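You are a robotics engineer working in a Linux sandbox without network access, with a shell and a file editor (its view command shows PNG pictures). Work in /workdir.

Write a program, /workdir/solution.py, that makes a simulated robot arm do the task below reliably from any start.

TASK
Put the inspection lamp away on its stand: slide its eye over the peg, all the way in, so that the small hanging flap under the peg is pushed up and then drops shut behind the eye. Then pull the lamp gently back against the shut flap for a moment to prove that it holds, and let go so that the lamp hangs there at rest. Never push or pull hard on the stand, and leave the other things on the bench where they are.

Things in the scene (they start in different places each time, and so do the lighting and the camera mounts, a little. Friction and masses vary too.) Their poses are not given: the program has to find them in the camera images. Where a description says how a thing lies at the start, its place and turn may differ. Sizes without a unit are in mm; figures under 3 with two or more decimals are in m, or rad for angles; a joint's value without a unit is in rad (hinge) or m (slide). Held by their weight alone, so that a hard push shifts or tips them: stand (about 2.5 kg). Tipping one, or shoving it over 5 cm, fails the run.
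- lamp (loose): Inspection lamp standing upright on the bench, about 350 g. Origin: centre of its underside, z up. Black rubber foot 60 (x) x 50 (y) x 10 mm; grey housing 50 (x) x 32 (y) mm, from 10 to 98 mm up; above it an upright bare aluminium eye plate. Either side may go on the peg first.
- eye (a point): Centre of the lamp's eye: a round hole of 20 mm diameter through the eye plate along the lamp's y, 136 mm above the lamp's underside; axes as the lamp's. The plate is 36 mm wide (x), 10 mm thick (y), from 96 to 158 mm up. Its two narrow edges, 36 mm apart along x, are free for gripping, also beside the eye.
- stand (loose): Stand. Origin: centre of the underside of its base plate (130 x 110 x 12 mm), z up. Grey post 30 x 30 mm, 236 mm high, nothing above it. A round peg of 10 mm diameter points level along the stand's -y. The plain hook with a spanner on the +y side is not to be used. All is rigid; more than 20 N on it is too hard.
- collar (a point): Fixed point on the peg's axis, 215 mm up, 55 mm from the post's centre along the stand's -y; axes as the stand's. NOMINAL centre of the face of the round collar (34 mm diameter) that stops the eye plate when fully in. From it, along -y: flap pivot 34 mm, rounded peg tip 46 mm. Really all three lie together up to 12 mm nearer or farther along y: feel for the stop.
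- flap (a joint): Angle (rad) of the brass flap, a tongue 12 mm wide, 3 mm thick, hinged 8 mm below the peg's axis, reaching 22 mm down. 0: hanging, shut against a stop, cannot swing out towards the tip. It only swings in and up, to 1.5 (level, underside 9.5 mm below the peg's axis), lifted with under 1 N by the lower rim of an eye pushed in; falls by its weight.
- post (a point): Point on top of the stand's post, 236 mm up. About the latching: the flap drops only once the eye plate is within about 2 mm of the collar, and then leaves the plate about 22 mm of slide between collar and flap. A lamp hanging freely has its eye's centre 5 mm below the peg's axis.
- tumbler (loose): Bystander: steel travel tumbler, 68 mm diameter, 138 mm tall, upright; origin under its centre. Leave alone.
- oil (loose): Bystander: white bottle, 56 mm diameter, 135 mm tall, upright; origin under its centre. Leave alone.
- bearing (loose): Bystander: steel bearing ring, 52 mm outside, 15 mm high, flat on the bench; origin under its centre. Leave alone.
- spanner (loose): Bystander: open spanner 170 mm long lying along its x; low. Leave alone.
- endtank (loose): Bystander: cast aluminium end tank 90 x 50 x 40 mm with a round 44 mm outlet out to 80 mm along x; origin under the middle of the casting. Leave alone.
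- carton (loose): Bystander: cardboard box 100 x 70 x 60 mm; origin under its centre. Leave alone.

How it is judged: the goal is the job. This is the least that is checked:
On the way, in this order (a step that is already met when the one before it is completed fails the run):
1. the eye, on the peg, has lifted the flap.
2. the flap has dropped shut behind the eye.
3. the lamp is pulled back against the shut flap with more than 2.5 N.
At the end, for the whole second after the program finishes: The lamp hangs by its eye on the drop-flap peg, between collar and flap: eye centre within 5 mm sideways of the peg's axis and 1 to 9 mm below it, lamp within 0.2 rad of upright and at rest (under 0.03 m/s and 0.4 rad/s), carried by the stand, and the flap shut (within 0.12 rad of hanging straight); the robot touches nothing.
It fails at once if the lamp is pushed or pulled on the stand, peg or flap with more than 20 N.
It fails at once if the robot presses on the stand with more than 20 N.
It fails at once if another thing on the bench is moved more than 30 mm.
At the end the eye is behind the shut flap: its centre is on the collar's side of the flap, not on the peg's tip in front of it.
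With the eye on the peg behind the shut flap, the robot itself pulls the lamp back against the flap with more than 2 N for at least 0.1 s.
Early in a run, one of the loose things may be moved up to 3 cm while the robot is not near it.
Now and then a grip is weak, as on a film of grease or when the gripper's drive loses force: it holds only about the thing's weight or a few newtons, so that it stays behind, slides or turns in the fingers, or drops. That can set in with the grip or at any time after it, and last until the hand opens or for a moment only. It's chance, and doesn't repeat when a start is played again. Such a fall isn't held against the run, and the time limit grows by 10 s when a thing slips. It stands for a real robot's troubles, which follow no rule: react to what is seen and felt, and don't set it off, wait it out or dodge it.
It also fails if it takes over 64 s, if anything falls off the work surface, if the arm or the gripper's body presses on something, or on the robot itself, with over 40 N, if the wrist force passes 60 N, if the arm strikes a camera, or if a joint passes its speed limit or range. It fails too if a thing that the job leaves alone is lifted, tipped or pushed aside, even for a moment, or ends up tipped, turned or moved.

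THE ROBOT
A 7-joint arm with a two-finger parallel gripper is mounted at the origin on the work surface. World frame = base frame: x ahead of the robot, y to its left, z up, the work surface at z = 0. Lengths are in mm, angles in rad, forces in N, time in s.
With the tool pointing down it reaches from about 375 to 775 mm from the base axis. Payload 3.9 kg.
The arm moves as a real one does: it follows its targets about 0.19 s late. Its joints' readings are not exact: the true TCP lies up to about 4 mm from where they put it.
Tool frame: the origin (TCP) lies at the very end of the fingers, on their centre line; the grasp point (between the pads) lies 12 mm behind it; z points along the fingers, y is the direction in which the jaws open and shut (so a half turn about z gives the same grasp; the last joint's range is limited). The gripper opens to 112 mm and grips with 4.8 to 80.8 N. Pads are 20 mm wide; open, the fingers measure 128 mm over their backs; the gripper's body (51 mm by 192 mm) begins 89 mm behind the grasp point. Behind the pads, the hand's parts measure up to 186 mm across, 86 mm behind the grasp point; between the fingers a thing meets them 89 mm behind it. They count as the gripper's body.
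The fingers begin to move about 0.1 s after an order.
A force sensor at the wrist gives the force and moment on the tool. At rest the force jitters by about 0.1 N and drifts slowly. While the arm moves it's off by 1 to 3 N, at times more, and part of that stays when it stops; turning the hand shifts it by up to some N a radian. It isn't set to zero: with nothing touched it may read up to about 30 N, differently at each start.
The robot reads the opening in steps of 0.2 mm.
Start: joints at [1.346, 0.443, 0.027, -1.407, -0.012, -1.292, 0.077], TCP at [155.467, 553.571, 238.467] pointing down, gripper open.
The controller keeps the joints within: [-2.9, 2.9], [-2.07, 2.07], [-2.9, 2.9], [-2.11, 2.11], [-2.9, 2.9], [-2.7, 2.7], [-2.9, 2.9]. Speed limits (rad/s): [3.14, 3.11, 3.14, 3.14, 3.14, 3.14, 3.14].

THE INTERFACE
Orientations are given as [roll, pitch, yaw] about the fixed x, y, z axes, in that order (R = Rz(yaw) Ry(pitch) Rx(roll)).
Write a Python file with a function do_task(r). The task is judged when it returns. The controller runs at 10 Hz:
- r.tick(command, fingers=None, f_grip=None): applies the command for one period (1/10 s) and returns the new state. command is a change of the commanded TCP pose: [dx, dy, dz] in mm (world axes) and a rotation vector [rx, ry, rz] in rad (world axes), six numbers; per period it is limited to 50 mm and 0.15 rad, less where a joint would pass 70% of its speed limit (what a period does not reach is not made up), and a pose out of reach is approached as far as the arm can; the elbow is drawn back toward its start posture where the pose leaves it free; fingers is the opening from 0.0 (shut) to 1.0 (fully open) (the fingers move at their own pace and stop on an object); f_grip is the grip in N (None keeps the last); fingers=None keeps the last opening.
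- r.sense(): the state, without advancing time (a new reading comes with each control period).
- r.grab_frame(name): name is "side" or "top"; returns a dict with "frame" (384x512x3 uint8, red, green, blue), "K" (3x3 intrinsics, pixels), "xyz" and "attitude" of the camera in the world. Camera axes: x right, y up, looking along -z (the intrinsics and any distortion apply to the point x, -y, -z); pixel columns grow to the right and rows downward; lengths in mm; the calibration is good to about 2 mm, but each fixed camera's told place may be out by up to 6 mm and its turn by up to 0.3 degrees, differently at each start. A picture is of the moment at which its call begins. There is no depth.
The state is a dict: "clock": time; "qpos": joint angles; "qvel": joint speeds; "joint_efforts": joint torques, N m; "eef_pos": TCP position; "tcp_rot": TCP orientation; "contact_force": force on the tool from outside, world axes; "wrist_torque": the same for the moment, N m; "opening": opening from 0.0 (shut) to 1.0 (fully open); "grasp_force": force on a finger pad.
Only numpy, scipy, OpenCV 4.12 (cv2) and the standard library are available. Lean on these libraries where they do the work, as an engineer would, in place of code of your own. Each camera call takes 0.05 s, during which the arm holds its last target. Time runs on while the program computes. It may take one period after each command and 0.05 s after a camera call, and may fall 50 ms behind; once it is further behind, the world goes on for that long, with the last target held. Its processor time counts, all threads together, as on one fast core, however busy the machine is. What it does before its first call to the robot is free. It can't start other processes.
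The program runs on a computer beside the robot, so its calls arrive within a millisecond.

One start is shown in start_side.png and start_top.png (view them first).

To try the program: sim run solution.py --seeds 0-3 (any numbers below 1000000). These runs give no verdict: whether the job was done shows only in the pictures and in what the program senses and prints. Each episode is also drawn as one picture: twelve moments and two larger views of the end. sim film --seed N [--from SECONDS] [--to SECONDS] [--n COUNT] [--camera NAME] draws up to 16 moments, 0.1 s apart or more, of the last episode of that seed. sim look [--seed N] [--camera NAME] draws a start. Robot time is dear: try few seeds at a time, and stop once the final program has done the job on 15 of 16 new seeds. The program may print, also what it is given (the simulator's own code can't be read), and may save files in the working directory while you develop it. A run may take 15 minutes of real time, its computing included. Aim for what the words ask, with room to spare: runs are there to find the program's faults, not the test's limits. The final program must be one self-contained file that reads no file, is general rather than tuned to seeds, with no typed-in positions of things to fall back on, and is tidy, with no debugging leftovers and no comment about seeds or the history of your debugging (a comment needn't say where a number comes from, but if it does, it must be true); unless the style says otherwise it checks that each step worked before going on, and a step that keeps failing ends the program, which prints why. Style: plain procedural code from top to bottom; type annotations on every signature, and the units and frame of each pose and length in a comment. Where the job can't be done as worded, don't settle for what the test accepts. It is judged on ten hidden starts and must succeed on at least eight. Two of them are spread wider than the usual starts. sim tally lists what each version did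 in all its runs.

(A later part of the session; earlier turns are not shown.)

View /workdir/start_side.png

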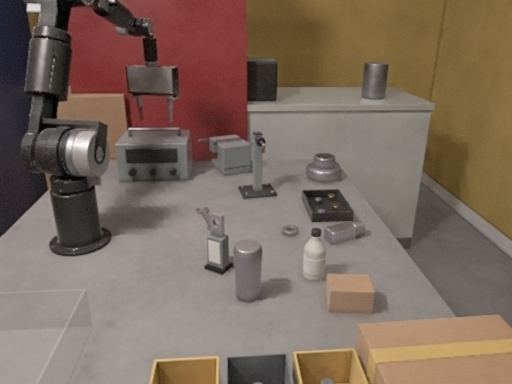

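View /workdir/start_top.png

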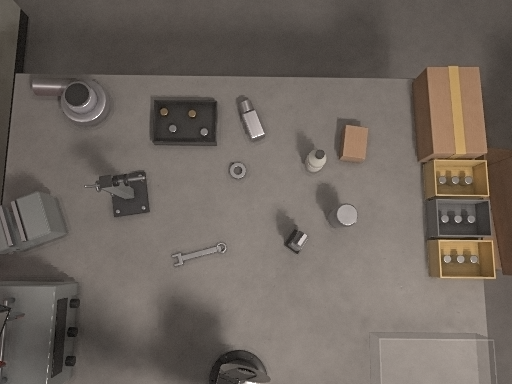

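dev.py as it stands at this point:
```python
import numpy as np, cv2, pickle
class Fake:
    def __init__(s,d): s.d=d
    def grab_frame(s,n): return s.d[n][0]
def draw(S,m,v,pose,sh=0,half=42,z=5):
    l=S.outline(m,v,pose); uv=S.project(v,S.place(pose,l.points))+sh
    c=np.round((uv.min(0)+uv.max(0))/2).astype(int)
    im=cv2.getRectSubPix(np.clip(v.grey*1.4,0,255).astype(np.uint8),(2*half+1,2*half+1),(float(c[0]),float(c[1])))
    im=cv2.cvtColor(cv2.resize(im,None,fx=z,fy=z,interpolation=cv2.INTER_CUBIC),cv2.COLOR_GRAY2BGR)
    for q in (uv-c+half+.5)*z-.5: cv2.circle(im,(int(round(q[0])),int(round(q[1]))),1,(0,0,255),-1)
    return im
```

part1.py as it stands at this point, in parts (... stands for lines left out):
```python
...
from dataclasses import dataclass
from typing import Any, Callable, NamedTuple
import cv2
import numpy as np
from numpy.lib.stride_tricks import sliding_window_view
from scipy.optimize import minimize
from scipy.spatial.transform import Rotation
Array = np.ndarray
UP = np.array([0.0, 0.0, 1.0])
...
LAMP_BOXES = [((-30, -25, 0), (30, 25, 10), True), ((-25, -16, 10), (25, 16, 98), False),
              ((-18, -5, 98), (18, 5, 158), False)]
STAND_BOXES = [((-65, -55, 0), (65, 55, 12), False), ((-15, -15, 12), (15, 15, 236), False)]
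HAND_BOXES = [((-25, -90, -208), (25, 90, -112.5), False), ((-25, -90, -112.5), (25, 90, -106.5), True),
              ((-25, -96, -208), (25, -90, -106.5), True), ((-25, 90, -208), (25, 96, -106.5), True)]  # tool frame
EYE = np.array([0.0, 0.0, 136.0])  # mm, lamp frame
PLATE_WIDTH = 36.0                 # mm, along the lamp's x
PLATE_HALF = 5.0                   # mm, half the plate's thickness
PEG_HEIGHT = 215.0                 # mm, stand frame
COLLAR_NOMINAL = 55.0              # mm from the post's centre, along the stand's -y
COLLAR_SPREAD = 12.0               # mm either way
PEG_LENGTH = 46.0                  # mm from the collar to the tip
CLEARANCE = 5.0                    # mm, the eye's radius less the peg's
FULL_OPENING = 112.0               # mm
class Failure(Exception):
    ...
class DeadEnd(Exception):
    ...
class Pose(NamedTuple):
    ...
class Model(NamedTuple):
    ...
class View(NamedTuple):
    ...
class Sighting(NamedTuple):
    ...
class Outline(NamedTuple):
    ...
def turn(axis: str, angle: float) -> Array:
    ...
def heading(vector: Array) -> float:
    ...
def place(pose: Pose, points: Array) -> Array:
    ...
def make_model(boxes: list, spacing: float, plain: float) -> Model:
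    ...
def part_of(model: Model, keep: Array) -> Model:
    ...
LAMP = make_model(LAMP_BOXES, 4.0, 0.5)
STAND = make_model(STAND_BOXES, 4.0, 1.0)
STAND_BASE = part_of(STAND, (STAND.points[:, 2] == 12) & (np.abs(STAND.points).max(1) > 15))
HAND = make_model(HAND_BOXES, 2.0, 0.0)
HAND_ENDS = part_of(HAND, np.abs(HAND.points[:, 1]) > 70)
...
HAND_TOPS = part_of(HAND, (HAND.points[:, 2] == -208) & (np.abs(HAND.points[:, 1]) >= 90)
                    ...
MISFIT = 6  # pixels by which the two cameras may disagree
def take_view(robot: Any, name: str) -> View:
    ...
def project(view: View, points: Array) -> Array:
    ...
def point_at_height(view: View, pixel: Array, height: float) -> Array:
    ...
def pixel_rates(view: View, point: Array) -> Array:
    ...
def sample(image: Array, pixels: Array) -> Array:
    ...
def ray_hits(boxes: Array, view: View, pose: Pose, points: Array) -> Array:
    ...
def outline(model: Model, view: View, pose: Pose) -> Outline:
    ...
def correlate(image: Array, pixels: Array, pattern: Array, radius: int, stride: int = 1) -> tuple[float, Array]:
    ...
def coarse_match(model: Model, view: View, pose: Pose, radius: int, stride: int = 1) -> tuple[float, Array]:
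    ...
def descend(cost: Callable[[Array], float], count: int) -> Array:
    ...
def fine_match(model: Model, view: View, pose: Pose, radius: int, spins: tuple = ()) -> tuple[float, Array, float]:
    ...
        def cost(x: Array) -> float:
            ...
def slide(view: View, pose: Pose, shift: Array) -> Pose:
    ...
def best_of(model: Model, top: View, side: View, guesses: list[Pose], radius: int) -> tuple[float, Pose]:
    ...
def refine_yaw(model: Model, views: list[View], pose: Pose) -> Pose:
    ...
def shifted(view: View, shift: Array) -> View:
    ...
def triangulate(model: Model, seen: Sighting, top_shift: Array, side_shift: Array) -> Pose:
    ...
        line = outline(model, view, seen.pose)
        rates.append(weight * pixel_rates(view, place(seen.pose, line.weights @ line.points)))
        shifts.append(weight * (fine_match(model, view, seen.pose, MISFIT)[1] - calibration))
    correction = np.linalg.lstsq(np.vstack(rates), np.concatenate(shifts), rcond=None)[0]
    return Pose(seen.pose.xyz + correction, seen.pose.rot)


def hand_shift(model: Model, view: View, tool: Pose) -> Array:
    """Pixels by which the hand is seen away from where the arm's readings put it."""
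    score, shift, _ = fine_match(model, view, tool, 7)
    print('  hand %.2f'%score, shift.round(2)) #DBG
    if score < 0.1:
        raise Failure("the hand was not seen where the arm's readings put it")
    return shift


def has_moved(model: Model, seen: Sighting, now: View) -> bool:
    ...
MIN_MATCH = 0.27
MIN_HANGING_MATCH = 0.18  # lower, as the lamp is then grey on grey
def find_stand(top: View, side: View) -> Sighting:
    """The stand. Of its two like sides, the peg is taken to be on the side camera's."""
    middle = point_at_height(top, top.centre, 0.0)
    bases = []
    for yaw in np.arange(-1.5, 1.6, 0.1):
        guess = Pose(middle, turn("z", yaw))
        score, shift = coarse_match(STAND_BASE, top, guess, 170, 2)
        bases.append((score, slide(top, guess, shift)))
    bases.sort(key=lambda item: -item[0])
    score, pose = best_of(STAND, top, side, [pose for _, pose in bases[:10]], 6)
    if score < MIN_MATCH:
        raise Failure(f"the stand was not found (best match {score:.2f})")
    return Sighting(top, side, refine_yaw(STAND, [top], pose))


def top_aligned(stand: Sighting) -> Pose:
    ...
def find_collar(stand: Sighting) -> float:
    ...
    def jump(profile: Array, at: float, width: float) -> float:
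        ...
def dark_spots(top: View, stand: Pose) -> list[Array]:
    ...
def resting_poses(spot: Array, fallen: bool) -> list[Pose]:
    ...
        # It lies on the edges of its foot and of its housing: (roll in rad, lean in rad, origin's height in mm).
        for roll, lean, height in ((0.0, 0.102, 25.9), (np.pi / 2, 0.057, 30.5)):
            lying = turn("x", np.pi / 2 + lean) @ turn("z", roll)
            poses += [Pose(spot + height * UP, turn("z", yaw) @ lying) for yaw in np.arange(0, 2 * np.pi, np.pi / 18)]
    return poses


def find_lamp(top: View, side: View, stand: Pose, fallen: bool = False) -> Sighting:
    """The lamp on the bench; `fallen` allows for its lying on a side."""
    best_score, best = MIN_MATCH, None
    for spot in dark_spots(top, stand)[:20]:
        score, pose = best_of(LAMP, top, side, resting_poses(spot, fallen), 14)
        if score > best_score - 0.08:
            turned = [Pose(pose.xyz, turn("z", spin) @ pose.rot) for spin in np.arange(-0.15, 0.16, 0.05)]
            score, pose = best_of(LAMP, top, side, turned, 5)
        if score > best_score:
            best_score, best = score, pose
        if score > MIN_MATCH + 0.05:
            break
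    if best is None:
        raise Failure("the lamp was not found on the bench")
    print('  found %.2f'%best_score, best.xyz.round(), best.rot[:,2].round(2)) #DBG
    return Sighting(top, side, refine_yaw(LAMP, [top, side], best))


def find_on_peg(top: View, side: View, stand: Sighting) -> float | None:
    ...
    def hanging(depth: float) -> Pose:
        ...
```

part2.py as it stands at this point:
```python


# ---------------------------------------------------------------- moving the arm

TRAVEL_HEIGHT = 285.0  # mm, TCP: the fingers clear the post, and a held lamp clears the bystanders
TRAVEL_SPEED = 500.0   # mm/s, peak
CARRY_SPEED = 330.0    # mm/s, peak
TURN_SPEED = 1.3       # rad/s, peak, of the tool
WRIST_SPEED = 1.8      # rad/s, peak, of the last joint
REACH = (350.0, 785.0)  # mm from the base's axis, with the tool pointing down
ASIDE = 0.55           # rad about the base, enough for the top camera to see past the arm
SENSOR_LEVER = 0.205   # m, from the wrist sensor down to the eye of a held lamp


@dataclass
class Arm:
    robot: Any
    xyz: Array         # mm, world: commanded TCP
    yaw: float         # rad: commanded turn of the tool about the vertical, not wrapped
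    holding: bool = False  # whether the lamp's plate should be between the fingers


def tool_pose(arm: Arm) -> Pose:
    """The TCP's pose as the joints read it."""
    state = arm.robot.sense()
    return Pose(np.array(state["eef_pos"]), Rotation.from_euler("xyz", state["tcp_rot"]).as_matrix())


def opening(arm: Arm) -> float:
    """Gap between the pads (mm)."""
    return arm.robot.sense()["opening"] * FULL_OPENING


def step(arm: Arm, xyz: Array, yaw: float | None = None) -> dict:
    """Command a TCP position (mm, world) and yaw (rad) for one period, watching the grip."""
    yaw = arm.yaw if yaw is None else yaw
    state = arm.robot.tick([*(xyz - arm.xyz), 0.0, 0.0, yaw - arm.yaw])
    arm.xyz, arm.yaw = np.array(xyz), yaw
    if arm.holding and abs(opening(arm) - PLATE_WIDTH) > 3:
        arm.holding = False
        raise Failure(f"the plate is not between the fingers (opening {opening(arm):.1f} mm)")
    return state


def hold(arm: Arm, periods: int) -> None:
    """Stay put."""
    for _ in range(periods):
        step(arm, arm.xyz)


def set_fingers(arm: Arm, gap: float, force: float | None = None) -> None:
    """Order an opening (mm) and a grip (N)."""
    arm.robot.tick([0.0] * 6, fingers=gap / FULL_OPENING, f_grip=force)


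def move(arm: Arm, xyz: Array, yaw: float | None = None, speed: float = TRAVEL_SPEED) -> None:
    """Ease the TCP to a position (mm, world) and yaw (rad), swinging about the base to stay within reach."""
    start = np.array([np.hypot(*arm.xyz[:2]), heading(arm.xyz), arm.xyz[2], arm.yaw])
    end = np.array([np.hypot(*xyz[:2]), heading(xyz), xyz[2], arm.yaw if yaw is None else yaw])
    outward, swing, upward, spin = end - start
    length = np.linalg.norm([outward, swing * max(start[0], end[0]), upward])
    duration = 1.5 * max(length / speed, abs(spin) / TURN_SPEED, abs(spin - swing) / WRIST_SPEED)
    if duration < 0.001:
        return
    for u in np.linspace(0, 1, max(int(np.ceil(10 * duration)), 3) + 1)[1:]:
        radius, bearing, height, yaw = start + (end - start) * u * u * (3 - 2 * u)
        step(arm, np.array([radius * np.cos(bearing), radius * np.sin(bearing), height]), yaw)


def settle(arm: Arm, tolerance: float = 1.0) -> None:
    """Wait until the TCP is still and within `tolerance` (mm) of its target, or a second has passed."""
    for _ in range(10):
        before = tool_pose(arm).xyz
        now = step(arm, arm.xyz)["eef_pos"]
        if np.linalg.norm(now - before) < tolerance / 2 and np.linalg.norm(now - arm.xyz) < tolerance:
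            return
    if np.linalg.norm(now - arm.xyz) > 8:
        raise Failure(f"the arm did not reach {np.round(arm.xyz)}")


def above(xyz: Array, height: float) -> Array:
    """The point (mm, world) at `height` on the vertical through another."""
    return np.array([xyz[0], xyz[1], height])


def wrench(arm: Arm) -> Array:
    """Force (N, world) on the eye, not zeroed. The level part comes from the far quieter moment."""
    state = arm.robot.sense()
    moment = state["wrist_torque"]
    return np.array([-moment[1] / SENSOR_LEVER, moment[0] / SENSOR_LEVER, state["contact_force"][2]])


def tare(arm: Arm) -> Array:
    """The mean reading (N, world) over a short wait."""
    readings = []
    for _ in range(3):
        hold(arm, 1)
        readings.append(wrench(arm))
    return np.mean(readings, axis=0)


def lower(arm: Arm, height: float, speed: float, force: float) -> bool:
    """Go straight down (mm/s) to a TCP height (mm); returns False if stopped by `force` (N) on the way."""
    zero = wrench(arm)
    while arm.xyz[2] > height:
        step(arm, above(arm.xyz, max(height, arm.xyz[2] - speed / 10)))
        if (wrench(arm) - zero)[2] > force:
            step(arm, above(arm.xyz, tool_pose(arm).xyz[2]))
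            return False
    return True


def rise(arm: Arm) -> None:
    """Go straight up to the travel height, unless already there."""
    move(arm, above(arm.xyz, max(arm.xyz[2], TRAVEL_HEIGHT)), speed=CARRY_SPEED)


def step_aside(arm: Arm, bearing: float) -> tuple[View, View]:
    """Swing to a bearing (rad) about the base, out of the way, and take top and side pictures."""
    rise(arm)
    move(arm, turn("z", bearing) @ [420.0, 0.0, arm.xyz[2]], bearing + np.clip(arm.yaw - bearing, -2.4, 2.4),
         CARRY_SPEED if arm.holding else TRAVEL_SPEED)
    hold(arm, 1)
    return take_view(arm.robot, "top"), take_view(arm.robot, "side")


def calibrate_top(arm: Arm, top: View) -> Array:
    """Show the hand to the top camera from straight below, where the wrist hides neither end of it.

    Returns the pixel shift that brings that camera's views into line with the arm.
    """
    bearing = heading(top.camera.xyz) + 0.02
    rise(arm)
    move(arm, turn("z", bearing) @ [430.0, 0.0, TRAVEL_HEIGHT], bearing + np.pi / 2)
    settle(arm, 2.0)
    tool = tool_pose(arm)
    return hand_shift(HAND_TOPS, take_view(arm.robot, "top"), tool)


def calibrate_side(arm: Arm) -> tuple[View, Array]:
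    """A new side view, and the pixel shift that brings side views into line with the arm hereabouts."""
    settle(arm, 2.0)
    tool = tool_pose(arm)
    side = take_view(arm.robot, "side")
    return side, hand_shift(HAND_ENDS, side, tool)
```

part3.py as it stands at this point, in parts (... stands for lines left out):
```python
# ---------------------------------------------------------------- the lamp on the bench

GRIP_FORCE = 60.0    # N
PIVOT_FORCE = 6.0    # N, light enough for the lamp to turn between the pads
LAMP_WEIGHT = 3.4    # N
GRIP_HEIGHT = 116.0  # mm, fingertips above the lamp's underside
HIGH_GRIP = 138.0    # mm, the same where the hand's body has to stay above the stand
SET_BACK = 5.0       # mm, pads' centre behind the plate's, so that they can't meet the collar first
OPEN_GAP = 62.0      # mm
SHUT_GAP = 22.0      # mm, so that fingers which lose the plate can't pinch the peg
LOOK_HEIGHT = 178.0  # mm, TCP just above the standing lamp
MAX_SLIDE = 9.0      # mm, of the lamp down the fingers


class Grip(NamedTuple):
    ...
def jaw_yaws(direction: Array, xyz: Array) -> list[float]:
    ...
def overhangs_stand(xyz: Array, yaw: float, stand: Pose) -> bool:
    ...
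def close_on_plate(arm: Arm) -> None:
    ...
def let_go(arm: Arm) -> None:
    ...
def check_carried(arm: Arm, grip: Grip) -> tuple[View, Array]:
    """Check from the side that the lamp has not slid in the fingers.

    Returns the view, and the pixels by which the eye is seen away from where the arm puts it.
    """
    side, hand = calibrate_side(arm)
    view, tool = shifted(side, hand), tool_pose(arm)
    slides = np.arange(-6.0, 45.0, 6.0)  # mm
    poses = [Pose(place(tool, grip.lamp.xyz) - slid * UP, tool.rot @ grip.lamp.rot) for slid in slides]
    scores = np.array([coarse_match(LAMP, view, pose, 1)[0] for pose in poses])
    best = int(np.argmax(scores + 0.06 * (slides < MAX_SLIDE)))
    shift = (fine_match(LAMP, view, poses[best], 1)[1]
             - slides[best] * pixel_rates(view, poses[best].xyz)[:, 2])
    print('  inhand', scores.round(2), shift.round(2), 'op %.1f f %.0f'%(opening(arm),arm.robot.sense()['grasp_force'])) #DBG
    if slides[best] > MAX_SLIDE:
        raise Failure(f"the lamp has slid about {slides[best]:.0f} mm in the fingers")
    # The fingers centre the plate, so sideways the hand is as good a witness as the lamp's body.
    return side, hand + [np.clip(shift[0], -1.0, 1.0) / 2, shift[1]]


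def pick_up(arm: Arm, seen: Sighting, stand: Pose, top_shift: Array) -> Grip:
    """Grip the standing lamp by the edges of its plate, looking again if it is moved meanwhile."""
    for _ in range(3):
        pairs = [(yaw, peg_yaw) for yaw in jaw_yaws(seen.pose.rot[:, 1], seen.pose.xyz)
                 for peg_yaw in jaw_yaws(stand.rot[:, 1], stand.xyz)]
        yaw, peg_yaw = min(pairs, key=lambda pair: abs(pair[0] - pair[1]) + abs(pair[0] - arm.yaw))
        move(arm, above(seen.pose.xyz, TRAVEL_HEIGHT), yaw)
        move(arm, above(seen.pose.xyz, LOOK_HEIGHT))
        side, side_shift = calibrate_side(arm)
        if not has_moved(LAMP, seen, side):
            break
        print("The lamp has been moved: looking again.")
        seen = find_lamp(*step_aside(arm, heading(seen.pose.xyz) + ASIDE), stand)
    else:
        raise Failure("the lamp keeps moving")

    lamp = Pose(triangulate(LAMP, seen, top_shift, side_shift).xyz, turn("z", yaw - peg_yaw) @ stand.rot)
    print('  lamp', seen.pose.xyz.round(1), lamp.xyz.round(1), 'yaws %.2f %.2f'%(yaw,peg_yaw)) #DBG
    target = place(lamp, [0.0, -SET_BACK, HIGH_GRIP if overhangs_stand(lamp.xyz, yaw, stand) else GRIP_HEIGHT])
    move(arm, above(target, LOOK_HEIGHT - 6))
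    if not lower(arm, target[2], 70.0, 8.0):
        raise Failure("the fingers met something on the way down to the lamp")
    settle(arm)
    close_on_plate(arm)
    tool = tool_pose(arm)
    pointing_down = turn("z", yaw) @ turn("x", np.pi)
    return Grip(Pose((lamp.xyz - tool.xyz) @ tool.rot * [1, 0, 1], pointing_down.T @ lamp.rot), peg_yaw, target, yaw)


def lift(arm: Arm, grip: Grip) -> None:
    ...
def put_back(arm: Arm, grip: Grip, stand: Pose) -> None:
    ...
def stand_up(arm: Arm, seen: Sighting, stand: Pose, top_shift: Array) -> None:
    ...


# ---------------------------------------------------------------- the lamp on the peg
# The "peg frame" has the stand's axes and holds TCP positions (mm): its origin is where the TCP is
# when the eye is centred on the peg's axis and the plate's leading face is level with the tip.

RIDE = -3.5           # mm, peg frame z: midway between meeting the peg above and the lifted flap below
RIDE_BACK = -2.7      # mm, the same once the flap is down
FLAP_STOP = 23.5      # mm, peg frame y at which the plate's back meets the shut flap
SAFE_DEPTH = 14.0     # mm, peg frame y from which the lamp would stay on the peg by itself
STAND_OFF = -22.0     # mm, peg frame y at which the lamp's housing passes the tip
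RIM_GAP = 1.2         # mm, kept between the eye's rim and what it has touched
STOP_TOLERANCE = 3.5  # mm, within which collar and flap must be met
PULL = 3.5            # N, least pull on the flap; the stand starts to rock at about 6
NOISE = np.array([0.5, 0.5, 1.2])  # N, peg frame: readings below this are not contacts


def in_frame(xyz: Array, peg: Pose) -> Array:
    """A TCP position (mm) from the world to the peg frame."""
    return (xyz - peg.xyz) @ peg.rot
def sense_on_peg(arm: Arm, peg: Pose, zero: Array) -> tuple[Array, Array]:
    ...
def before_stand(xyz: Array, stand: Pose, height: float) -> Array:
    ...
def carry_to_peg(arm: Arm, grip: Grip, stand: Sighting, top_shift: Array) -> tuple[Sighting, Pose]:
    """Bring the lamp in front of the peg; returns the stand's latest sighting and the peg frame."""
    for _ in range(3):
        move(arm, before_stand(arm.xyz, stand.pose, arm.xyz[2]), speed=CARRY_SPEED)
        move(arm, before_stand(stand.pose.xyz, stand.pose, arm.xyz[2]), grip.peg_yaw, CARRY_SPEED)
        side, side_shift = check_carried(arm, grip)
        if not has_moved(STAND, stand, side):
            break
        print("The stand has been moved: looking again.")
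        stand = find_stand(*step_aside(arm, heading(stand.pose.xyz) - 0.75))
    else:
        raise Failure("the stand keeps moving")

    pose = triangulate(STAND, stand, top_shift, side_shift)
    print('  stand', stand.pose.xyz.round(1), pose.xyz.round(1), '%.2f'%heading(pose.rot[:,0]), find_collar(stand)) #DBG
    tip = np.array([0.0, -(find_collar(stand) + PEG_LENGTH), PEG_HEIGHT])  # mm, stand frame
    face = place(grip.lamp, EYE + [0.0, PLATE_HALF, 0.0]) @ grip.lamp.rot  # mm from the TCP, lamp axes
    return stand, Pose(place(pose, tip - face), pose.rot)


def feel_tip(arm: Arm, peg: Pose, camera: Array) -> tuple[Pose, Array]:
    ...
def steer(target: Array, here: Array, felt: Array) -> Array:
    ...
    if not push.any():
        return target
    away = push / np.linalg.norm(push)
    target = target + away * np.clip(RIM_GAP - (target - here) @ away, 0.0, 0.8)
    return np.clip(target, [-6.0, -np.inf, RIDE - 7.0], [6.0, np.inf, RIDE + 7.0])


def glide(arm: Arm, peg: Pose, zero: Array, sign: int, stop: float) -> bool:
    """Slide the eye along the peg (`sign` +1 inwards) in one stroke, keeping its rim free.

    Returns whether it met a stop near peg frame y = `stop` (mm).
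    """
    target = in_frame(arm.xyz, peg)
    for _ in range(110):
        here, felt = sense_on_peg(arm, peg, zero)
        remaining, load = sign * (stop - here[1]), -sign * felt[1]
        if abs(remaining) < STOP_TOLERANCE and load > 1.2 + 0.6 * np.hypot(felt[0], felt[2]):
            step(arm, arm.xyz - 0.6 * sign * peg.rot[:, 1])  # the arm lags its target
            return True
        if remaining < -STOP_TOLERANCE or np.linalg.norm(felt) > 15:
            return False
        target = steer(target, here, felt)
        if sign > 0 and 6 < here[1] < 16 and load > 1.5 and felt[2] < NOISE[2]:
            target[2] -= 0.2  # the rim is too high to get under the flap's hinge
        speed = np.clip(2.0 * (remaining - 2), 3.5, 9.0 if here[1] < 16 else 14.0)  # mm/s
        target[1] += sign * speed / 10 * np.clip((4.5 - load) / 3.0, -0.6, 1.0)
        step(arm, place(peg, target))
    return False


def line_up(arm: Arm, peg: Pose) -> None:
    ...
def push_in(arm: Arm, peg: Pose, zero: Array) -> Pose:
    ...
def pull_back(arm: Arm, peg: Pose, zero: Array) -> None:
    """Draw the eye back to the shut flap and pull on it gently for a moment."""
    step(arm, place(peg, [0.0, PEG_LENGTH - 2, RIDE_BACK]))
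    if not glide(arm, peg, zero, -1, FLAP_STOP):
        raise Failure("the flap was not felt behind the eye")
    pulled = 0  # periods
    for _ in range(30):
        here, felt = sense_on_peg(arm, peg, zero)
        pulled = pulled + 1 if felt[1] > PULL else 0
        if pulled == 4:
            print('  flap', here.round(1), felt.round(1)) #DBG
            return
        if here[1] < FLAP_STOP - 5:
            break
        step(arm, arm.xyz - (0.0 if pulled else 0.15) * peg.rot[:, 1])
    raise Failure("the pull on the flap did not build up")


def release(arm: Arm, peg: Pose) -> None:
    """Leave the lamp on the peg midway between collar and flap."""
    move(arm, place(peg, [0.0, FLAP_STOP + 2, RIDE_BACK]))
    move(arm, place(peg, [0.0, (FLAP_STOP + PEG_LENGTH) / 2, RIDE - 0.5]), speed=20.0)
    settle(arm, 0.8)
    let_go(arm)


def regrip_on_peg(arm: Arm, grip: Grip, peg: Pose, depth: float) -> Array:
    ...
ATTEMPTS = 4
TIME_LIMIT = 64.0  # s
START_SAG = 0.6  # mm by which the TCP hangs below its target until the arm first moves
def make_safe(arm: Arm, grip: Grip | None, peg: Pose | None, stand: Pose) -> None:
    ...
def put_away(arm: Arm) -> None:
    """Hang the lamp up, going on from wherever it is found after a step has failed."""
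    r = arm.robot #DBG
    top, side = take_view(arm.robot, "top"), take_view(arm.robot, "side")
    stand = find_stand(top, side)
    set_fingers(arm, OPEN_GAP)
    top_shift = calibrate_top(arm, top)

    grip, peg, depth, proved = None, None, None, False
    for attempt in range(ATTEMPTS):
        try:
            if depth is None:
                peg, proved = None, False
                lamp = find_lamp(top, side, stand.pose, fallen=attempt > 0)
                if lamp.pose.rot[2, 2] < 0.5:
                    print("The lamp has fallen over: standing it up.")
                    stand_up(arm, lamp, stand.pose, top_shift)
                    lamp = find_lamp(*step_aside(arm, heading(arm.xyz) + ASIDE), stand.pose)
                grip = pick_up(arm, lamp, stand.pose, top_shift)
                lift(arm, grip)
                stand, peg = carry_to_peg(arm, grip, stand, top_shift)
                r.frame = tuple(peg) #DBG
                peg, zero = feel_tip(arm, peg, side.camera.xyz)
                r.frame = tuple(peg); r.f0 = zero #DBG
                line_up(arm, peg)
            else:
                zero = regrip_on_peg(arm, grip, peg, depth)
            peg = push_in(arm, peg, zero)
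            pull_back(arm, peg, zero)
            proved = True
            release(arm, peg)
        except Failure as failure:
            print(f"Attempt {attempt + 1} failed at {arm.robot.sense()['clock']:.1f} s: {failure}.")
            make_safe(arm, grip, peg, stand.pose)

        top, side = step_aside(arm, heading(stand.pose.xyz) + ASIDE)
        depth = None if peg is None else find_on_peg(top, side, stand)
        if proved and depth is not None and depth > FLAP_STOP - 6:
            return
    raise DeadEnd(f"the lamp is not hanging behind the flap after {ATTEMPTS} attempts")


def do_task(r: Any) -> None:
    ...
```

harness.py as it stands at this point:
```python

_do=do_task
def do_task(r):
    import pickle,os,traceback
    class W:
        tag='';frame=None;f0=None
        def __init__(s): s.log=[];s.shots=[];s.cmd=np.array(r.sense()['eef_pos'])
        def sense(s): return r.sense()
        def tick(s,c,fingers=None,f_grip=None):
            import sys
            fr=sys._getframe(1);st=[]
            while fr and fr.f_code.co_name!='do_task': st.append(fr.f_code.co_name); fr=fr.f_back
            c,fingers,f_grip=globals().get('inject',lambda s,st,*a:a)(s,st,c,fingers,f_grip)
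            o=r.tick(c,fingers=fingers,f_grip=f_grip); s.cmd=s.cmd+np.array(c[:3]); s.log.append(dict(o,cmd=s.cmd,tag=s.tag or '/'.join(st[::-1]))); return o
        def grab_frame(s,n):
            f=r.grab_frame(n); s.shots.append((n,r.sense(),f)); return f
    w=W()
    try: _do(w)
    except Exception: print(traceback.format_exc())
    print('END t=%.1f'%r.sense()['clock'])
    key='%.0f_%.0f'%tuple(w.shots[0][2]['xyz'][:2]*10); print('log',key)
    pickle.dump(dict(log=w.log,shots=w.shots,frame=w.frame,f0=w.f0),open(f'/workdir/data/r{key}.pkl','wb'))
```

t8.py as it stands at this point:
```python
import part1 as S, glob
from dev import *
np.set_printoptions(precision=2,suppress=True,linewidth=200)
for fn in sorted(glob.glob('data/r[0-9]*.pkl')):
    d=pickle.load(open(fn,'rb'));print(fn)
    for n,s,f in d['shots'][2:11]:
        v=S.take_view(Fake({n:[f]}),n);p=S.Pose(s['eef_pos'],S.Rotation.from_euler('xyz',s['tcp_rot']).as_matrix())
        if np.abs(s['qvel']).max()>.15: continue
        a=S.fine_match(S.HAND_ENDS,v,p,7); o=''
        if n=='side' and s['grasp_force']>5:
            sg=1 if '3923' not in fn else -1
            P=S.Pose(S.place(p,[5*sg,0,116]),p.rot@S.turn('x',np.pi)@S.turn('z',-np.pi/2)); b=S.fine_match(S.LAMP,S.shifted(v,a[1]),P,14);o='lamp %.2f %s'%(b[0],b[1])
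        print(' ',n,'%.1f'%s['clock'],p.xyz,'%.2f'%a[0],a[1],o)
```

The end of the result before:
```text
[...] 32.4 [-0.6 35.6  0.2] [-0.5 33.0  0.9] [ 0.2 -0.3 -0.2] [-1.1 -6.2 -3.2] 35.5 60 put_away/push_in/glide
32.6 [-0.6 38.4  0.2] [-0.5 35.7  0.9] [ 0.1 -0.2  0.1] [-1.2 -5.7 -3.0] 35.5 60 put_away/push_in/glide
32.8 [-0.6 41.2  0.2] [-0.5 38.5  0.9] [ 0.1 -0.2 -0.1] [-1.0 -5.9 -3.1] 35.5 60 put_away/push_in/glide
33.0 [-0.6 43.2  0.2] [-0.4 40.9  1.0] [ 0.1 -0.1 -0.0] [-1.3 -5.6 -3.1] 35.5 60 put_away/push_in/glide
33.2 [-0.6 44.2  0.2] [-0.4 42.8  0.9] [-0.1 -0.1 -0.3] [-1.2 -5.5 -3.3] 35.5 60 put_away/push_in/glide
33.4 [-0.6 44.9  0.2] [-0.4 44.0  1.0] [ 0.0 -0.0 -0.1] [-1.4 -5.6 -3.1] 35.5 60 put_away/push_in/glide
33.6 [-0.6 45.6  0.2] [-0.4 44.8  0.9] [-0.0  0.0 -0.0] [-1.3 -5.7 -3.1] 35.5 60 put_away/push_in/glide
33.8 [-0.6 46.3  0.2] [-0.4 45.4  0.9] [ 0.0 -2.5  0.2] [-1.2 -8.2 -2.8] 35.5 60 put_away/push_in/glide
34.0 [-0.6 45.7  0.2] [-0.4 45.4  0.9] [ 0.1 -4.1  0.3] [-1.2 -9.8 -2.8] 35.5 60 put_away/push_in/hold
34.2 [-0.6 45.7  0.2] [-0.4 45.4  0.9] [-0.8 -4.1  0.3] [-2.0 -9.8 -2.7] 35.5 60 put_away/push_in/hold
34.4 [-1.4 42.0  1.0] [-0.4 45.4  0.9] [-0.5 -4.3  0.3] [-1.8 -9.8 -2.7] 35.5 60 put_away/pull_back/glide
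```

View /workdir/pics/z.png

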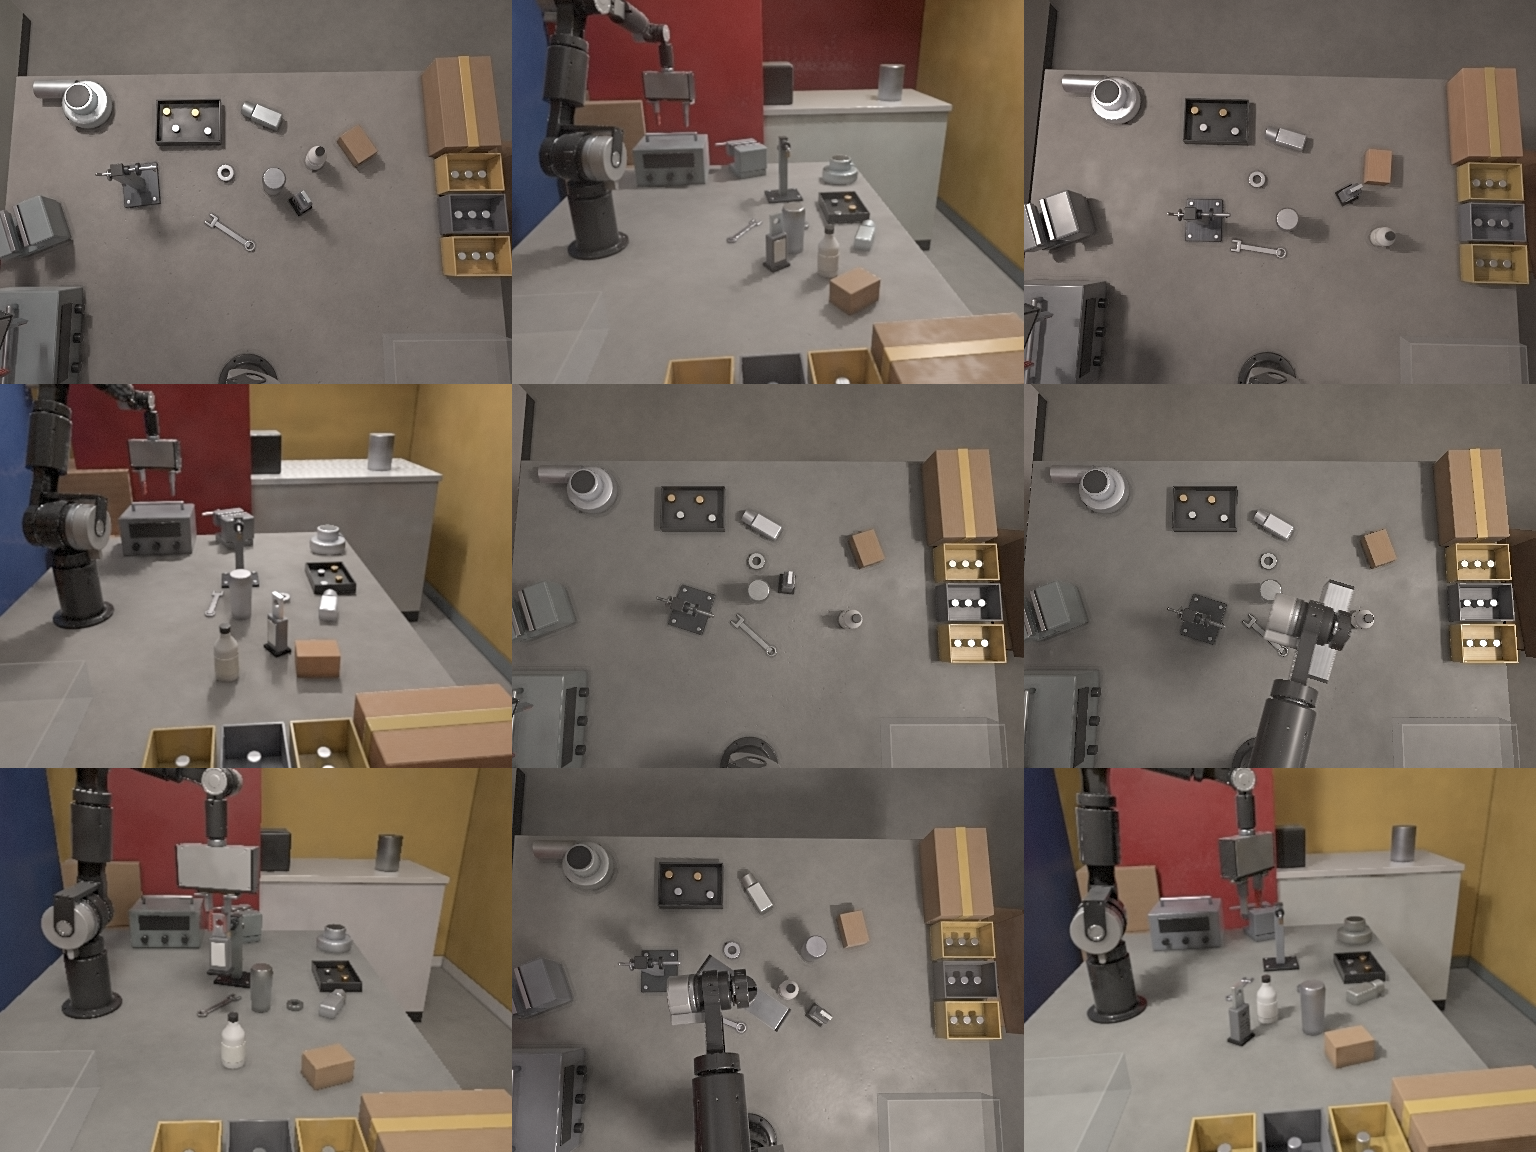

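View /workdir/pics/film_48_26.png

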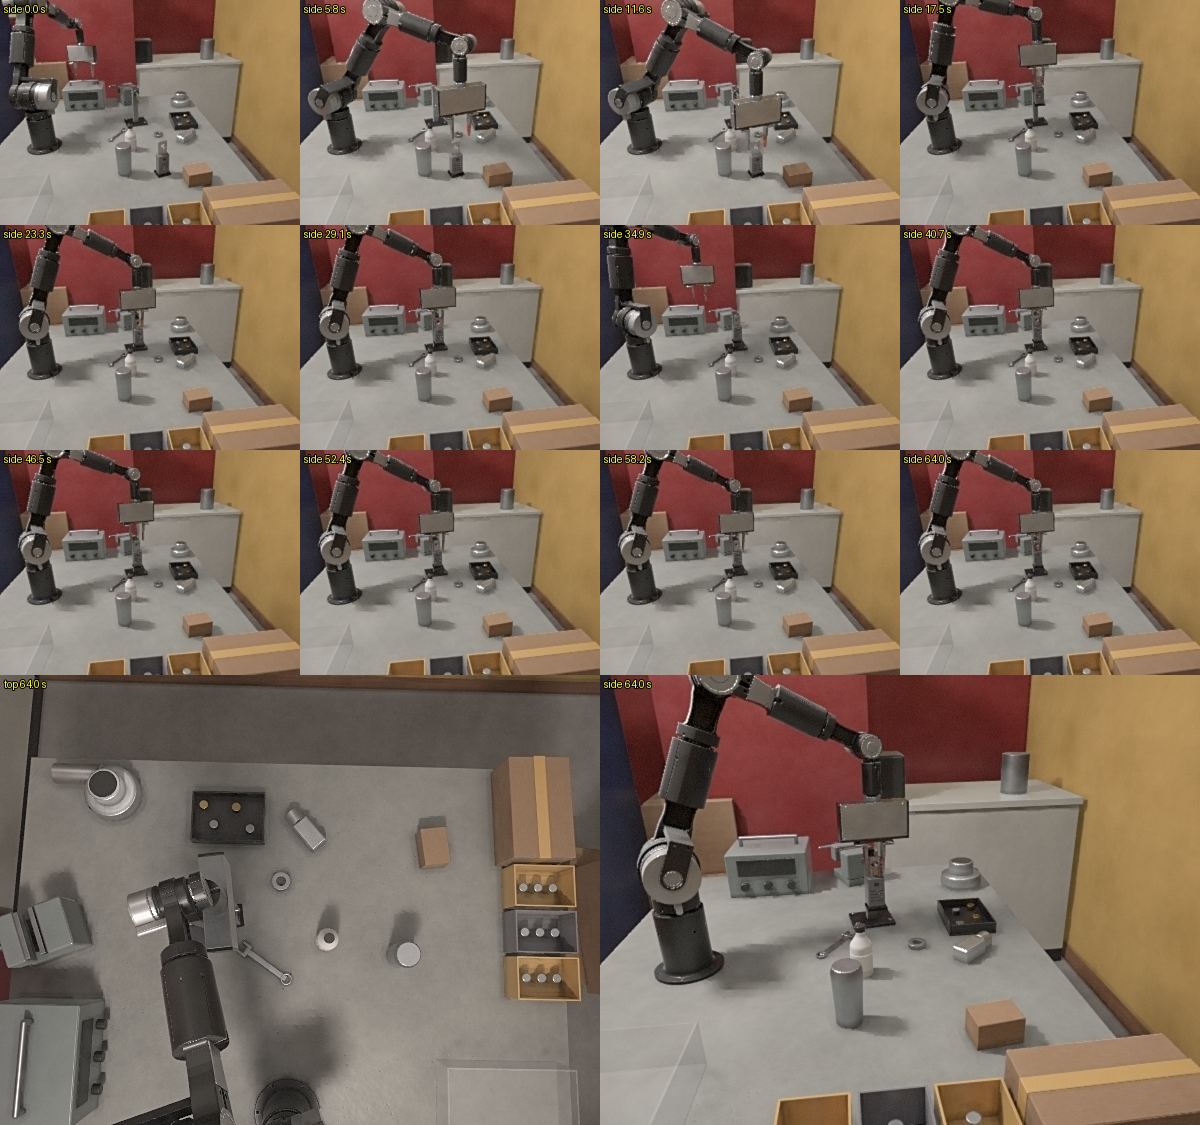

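```bash
cd /workdir; python3 - <<'E'
s=open('part1.py').read()
s=s.replace('''    bases = []
''','''    blurred = top._replace(edges=cv2.GaussianBlur(top.edges, (0, 0), 1.0))
    bases = []
''').replace("coarse_match(STAND_BASE, top, guess, 170, 2)","coarse_match(STAND_BASE, blurred, guess, 170, 2)")
s=s.replace('''def find_lamp(top: View, side: View, stand: Pose, fallen: bool = False) -> Sighting:
    """The lamp on the bench; `fallen` allows for its lying on a side."""
    best_score, best = MIN_MATCH, None
    for spot in dark_spots(top, stand)[:20]:
''','''def find_lamp(top: View, side: View, stand: Pose, near: Array | None = None, fallen: bool = False) -> Sighting:
    """The lamp on the bench, sought first `near` a place (mm) if given; `fallen` allows for its lying on a side."""
    spots = dark_spots(top, stand)
    if near is not None:
        spots.sort(key=lambda spot: np.linalg.norm((spot - near)[:2]))
    best_score, best = MIN_MATCH, None
    for spot in spots[:15 if fallen else None]:
''')
s=s.replace('''def hand_shift(''','''def hand_shift(''')
open('part1.py','w').write(s)

s=open('part2.py').read()
s=s.replace('''def step_aside(arm: Arm, bearing: float) -> tuple[View, View]:
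    """Swing to a bearing (rad) about the base, out of the way, and take top and side pictures."""''','''def step_aside(arm: Arm, bearing: float, radius: float = 420.0) -> tuple[View, View]:
    """Swing out of the way to a bearing (rad) and radius (mm) about the base, and take top and side pictures."""''').replace("[420.0, 0.0, arm.xyz[2]]","[radius, 0.0, arm.xyz[2]]")
s=s.replace('''    return hand_shift(HAND_TOPS, take_view(arm.robot, "top"), tool)''','''    # The part of the shift that comes of a misplaced camera is smaller down at the bench.
    return 0.75 * hand_shift(HAND_TOPS, take_view(arm.robot, "top"), tool)''')
open('part2.py','w').write(s)

s=open('part3.py').read()
s=s.replace("heading(seen.pose.xyz) + ASIDE), stand)","heading(seen.pose.xyz) + ASIDE), stand, seen.pose.xyz)")
s=s.replace('''                    lamp = find_lamp(*step_aside(arm, heading(arm.xyz) + ASIDE), stand.pose)''','''                    lamp = find_lamp(*step_aside(arm, heading(arm.xyz) + ASIDE), stand.pose, lamp.pose.xyz)''')
s=s.replace('''        stand = find_stand(*step_aside(arm, heading(stand.pose.xyz) - 0.75))
''','''        bearing, column = heading(stand.pose.xyz) - 0.65, project(side, stand.pose.xyz)[0]
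        radius = max((400.0, 600.0),  # mm: whichever leaves the side camera the clearer view
                     key=lambda r: abs(project(side, turn("z", bearing) @ [r, 0.0, PEG_HEIGHT])[0] - column))
        stand = find_stand(*step_aside(arm, bearing, radius))
''')
s=s.replace('''    # The fingers centre the plate, so sideways the hand is as good a witness as the lamp's body.
    return side, hand + [np.clip(shift[0], -1.0, 1.0) / 2, shift[1]]
''','''    # Small shifts are partly error of the fit; sideways the more so, as the fingers centre the plate.
    return side, hand + [np.clip(shift[0] / 2, -0.5, 0.5), shift[1] - np.clip(shift[1] / 3, -0.5, 0.5)]
''')
s=s.replace("SET_BACK = 5.0 ","SET_BACK = 5.5 ")
a=s.index('def glide('); b=s.index('def release(')
s=s[:a]+'''def dodge_snag(here: Array, felt: Array, twist: float) -> Array:
    """A fresh target (mm, peg frame) after the plate has run into something at `here`.

    `twist` (N m) is the moment about the vertical that comes with the force `felt` (N).
    """
    if here[1] > 6:  # on the flap's hinge: the eye is too high
        return here + [0.0, -3.0, -1.8]
    side = np.clip(1000 * twist / felt[1] / EYE_RADIUS, -1.0, 1.0)  # where on the rim the tip is
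    return here + [2.5 * side, -3.0, 2.5 * np.sqrt(1 - side ** 2)]


def glide(arm: Arm, peg: Pose, zero: Array, sign: int, stop: float, early: float) -> float | None:
    """Slide the eye along the peg (`sign` +1 inwards) in one stroke, keeping its rim free.

    A stop is expected at peg frame y = `stop` (mm), or up to `early` mm before.
    Returns the y at which it was met, or None if it was not.
    """
    target, twists = in_frame(arm.xyz, peg), []
    sink = ENTRY - RIDE  # mm still to go down once the tip is in the eye
    for _ in range(110):
        here, felt = sense_on_peg(arm, peg, zero)
        twists.append(arm.robot.sense()["wrist_torque"][2])
        remaining = sign * (stop - here[1])
        load = -sign * felt[1]
        blocking = load - 0.6 * np.hypot(felt[0], felt[2])  # N, beyond what rubbing explains
        if remaining < early and blocking > 1.2:
            step(arm, arm.xyz - 0.6 * sign * peg.rot[:, 1])  # the arm lags its target
            return float(here[1])
        if remaining < -STOP_TOLERANCE or np.linalg.norm(felt) > 15:
            break
        if sign > 0 and here[1] < SAFE_DEPTH and blocking > 2.0 and target[1] > here[1]:
            target = dodge_snag(here, felt, twists[-1] - np.median(twists))
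            print('  snag', here.round(1), felt.round(1), target.round(1)) #DBG
            step(arm, place(peg, target))
            hold(arm, 3)
            continue
        target = steer(target, here, felt)
        if 2 < here[1] < SAFE_DEPTH and sink > 0:
            sink = 0.0 if felt[2] > NOISE[2] else sink - 0.3
            target[2] -= 0.3
        speed = np.clip(2.0 * (remaining - 2), 3.5, 9.0 if here[1] < SAFE_DEPTH else 14.0)  # mm/s
        target[1] += sign * speed / 10 * np.clip((5.0 - load) / 3.0, -0.6, 1.0)
        step(arm, place(peg, target))
    return None


def line_up(arm: Arm, peg: Pose) -> None:
    """Back off the tip and bring the eye level with it, far enough out for a steady run-up."""
    move(arm, place(peg, [0.0, -8.0, 17.0]), speed=60.0)
    move(arm, place(peg, [0.0, -10.0, ENTRY]), speed=60.0)


def push_in(arm: Arm, peg: Pose, zero: Array) -> Pose:
    """Slide the eye in to the collar and wait for the flap; returns the peg frame set by what was felt."""
    depth = glide(arm, peg, zero, 1, PEG_LENGTH, 10.0)
    if depth is not None and depth < PEG_LENGTH - 1.7:
        print("The pads have met the collar before the plate: shifting the grip back.")
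        print('  early', depth) #DBG
        peg = Pose(peg.xyz - (PEG_LENGTH - depth) * peg.rot[:, 1], peg.rot)
        arm.holding = False
        set_fingers(arm, PLATE_WIDTH + 6.0)
        move(arm, place(peg, in_frame(arm.xyz, peg) * [1, 0, 1] + [0.0, depth, -1.0]))
        settle(arm, 0.7)
        close_on_plate(arm)
        step(arm, arm.xyz + UP)
        depth = glide(arm, peg, zero, 1, PEG_LENGTH, STOP_TOLERANCE)
    if depth is None:
        raise Failure("the collar was not felt")
    line = in_frame(arm.xyz, peg)
    hold(arm, 3)
    print('  collar', line.round(1), *np.round(sense_on_peg(arm, peg, zero),1)) #DBG
    return Pose(place(peg, [line[0], depth - PEG_LENGTH, line[2] - RIDE]), peg.rot)


def pull_back(arm: Arm, peg: Pose, zero: Array) -> None:
    """Draw the eye back to the shut flap and pull on it gently for a moment."""
    step(arm, place(peg, [0.0, PEG_LENGTH - 2, RIDE_BACK]))
    if glide(arm, peg, zero, -1, FLAP_STOP, STOP_TOLERANCE) is None:
        raise Failure("the flap was not felt behind the eye")
'''+s[s.index("    pulled = 0  # periods"):]
s=s.replace("RIDE_BACK = -2.7 ","ENTRY = -2.0          # mm, the same for going over the tip\nRIDE_BACK = -2.7 ")
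s=s.replace("PULL = 3.5 ","EYE_RADIUS = 10.0     # mm\nPULL = 3.5 ")
open('part3.py','w').write(s)
s=open('harness.py').read()
s=s.replace("    except Exception: print(traceback.format_exc())","    except BaseException: print(traceback.format_exc()[-600:])").replace("r.sense()['clock'])","(w.log[-1]['clock'] if w.log else 0))")
open('harness.py','w').write(s)
E
cat > t12.py <<'E'
import part1 as S, glob, time
from dev import *
np.set_printoptions(precision=1,suppress=True,linewidth=200)
D=[pickle.load(open(f,'rb')) for f in sorted(glob.glob('data/c*.pkl'))]
seen=set()
for f in sorted(glob.glob('data/r[0-9]*.pkl')):
    sh=pickle.load(open(f,'rb'))['shots']; D.append({'top':[sh[0][2]],'side':[sh[1][2]]})
for d in D:
    k=tuple(d['top'][0]['xyz'].round())
    if k in seen: continue
    seen.add(k);f=Fake(d);top,side=S.take_view(f,'top'),S.take_view(f,'side');t=time.process_time()
    try:
        st=S.find_stand(top,side);t1=time.process_time();l=S.find_lamp(top,side,st.pose)
        print('   stand %.2f'%S.best_of(S.STAND,top,side,[st.pose],2)[0],st.pose.xyz,'%.2f %.2f'%(t1-t,time.process_time()-t1))
    except Exception as e: print(k,e)
E
export OMP_NUM_THREADS=1 OPENBLAS_NUM_THREADS=1; python3 t12.py | paste - -
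python3 - <<'E'
import pickle,numpy as np
for k,a,b in(('3627_-373',23.9,24.8),('3870_-60',22,23.6),('3869_-290',24.3,26)):
    d=pickle.load(open(f'/workdir/data/r{k}.pkl','rb'));o,R=d['frame']
    for s in d['log']:
        if a<s['clock']<b: print(k,((s['eef_pos']-o)@R).round(1),((np.array([-s['wrist_torque'][1]/.205,s['wrist_torque'][0]/.205,s['contact_force'][2]])-d['f0'])@R).round(1),round(s['wrist_torque'][2]*1000))
E
```

```text
  found 0.34 [ 534. -116.    0.] [0. 0. 1.]	   stand 0.38 [530.5 199.2   0. ] 0.73 0.20
  found 0.43 [560. -29.   0.] [0. 0. 1.]	   stand 0.42 [588.9 361.    0. ] 0.64 0.10
  found 0.40 [ 553. -307.    0.] [0. 0. 1.]	   stand 0.38 [588.5 202.9   0. ] 0.66 0.11
  found 0.35 [ 397. -180.    0.] [0. 0. 1.]	   stand 0.38 [497.5 340.    0. ] 0.67 0.17
  found 0.42 [ 440. -385.    0.] [0. 0. 1.]	   stand 0.45 [626.6 342.3   0. ] 0.69 0.13
  found 0.34 [557. -81.   0.] [0. 0. 1.]	   stand 0.41 [597.5 286.7   0. ] 0.66 0.14
  found 0.45 [ 393. -346.    0.] [0. 0. 1.]	   stand 0.34 [471.6 173.1   0. ] 0.67 0.10
  found 0.38 [ 468. -170.    0.] [0. 0. 1.]	   stand 0.38 [600.9 237.9   0. ] 0.70 0.31
  found 0.44 [ 682. -117.    0.] [0. 0. 1.]	   stand 0.37 [580.  209.8   0. ] 0.66 0.10
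  found 0.41 [ 525. -258.    0.] [0. 0. 1.]	   stand 0.46 [585.9 200.9   0. ] 0.66 0.18
  found 0.44 [ 404. -343.    0.] [0. 0. 1.]	   stand 0.42 [559.  311.4   0. ] 0.65 0.26
  found 0.43 [ 583. -299.    0.] [0. 0. 1.]	   stand 0.38 [483.5 356.5   0. ] 0.66 0.15
  found 0.43 [ 466. -213.    0.] [0. 0. 1.]	   stand 0.50 [560.6 365.9   0. ] 0.66 0.11
  found 0.41 [602. -98.   0.] [0. 0. 1.]	   stand 0.40 [445.4 166.    0. ] 0.70 0.11
  found 0.41 [664. -76.   0.] [0. 0. 1.]	   stand 0.43 [505.9 287.5   0. ] 0.73 0.11
  found 0.37 [471.  -4.   0.] [0. 0. 1.]	   stand 0.40 [549.9 120.9   0. ] 0.67 0.18
(np.float64(360.0), np.float64(-34.0), np.float64(1280.0)) the stand was not found (best match 0.12)	  found 0.38 [ 542. -295.    0.] [0. 0. 1.]
   stand 0.34 [574.8 185.1   0. ] 0.76 0.17	  found 0.44 [531. -99.   0.] [0. 0. 1.]
   stand 0.36 [497.3 135.8   0. ] 0.69 0.11	  found 0.43 [ 530. -255.    0.] [0. 0. 1.]
   stand 0.36 [473.1 158.4   0. ] 0.83 0.14	(np.float64(377.0), np.float64(-2.0), np.float64(1296.0)) the stand was not found (best match 0.12)
  found 0.41 [ 552. -191.    0.] [0. 0. 1.]	   stand 0.45 [589.1 254.3   0. ] 0.67 0.11
  found 0.32 [515. -66.   0.] [0. 0. 1.]	   stand 0.39 [597.9 210.    0. ] 0.83 2.35
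  found 0.43 [ 558. -266.    0.] [0. 0. 1.]	   stand 0.40 [484.7 320.1   0. ] 0.66 0.15
(np.float64(388.0), np.float64(-5.0), np.float64(1309.0)) the stand was not found (best match 0.16)	  found 0.36 [ 546. -107.    0.] [0. 0. 1.]
   stand 0.29 [465.3 184.4   0. ] 0.65 0.14	  found 0.41 [ 389. -369.    0.] [0. 0. 1.]
   stand 0.48 [575.7 300.7   0. ] 0.66 0.25	
3627_-373 [ 0.2 -3.6 -4. ] [ 0.  -0.  -0.1] -81
3627_-373 [ 0.2 -2.5 -4.1] [ 0. -0.  0.] -76
3627_-373 [ 0.1 -1.5 -4.3] [-0.  -0.   0.1] -78
3627_-373 [ 0.1 -0.5 -4.4] [-0. -0. -0.] -75
3627_-373 [ 0.1  0.1 -4.4] [ 0.  -1.8  0.5] -78
3627_-373 [ 0.1  0.3 -4.5] [ 0.2 -3.4  0.9] -73
3627_-373 [ 0.1  0.5 -4.5] [ 0.2 -5.7  1.8] -77
3627_-373 [ 0.1  0.6 -4.4] [ 0.2 -6.4  1.8] -70
3627_-373 [ 0.1  0.6 -4.4] [ 0.6 -6.2  1.5] -72
3870_-60 [ 0.4 -0.3 -3.5] [-0.1 -0.1 -0.3] -214
3870_-60 [ 0.3  0.5 -3.5] [-0.  -0.1  0. ] -223
3870_-60 [ 0.3  1.3 -3.5] [ 0.  -0.1 -0.5] -223
3870_-60 [ 0.1  2.3 -3.5] [-0.1 -0.  -0.5] -216
3870_-60 [ 0.   3.3 -3.5] [-0.  -0.1 -0.2] -213
3870_-60 [ 0.   4.1 -3.5] [ 0.  -0.1  0.1] -207
3870_-60 [ 0.   5.  -3.5] [-0.1 -0.1  0. ] -218
3870_-60 [ 0.   5.9 -3.5] [-0.  -0.1  0.1] -221
3870_-60 [ 0.   6.7 -3.5] [-0.  -0.1  0.2] -221
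3870_-60 [ 0.   7.6 -3.5] [ 0.  -0.1 -0.1] -217
3870_-60 [ 0.   8.5 -3.5] [ 0.1 -0.1 -0.1] -229
3870_-60 [ 0.   9.4 -3.5] [-0.1 -0.1  0.1] -217
3870_-60 [ 0.1 10.3 -3.4] [ 0.  -0.1  0.1] -232
3870_-60 [-0.  10.9 -3.5] [ 0.3 -1.4 -0.6] -236
3870_-60 [-0.1 11.6 -3.6] [ 0.3 -2.1 -0.7] -239
3870_-60 [-0.1 12.4 -3.7] [ 0.2 -2.7 -0.6] -239
3869_-290 [ 1.  -3.2 -3.9] [-0.  -0.1  0.3] -169
3869_-290 [ 0.9 -1.6 -3.7] [-0.   0.   0.4] -166
3869_-290 [ 0.4 -0.6 -3.6] [-0.  -0.1  0.1] -157
3869_-290 [ 0.2  0.5 -3.5] [-0.1 -0.1  0.3] -163
3869_-290 [ 0.1  1.4 -3.5] [-0.1 -0.1  0.4] -157
3869_-290 [ 0.1  2.3 -3.5] [-0.1 -0.1  0.5] -161
3869_-290 [ 0.1  3.1 -3.5] [-0.1 -0.   0.3] -167
3869_-290 [ 0.1  4.  -3.4] [-0.  -0.1  0.2] -166
3869_-290 [ 0.   4.9 -3.5] [-0.1 -0.1  0.3] -162
3869_-290 [ 0.   5.8 -3.5] [-0.  -0.1  0.2] -159
3869_-290 [ 0.   6.7 -3.5] [-0.1 -0.   0.3] -155
3869_-290 [ 0.   7.6 -3.4] [ 0.  -0.1  0.3] -167
3869_-290 [ 0.1  8.5 -3.4] [ 0.  -0.1  0.5] -161
3869_-290 [ 0.   9.4 -3.5] [ 0.  -0.   0.3] -157
3869_-290 [ 0.1 10.3 -3.4] [-0.  -0.1  0.3] -165
3869_-290 [ 0.  10.9 -3.5] [ 0.1 -1.1  0.1] -167
3869_-290 [ 0.1 11.4 -3.5] [ 0.2 -2.1 -0. ] -171
```

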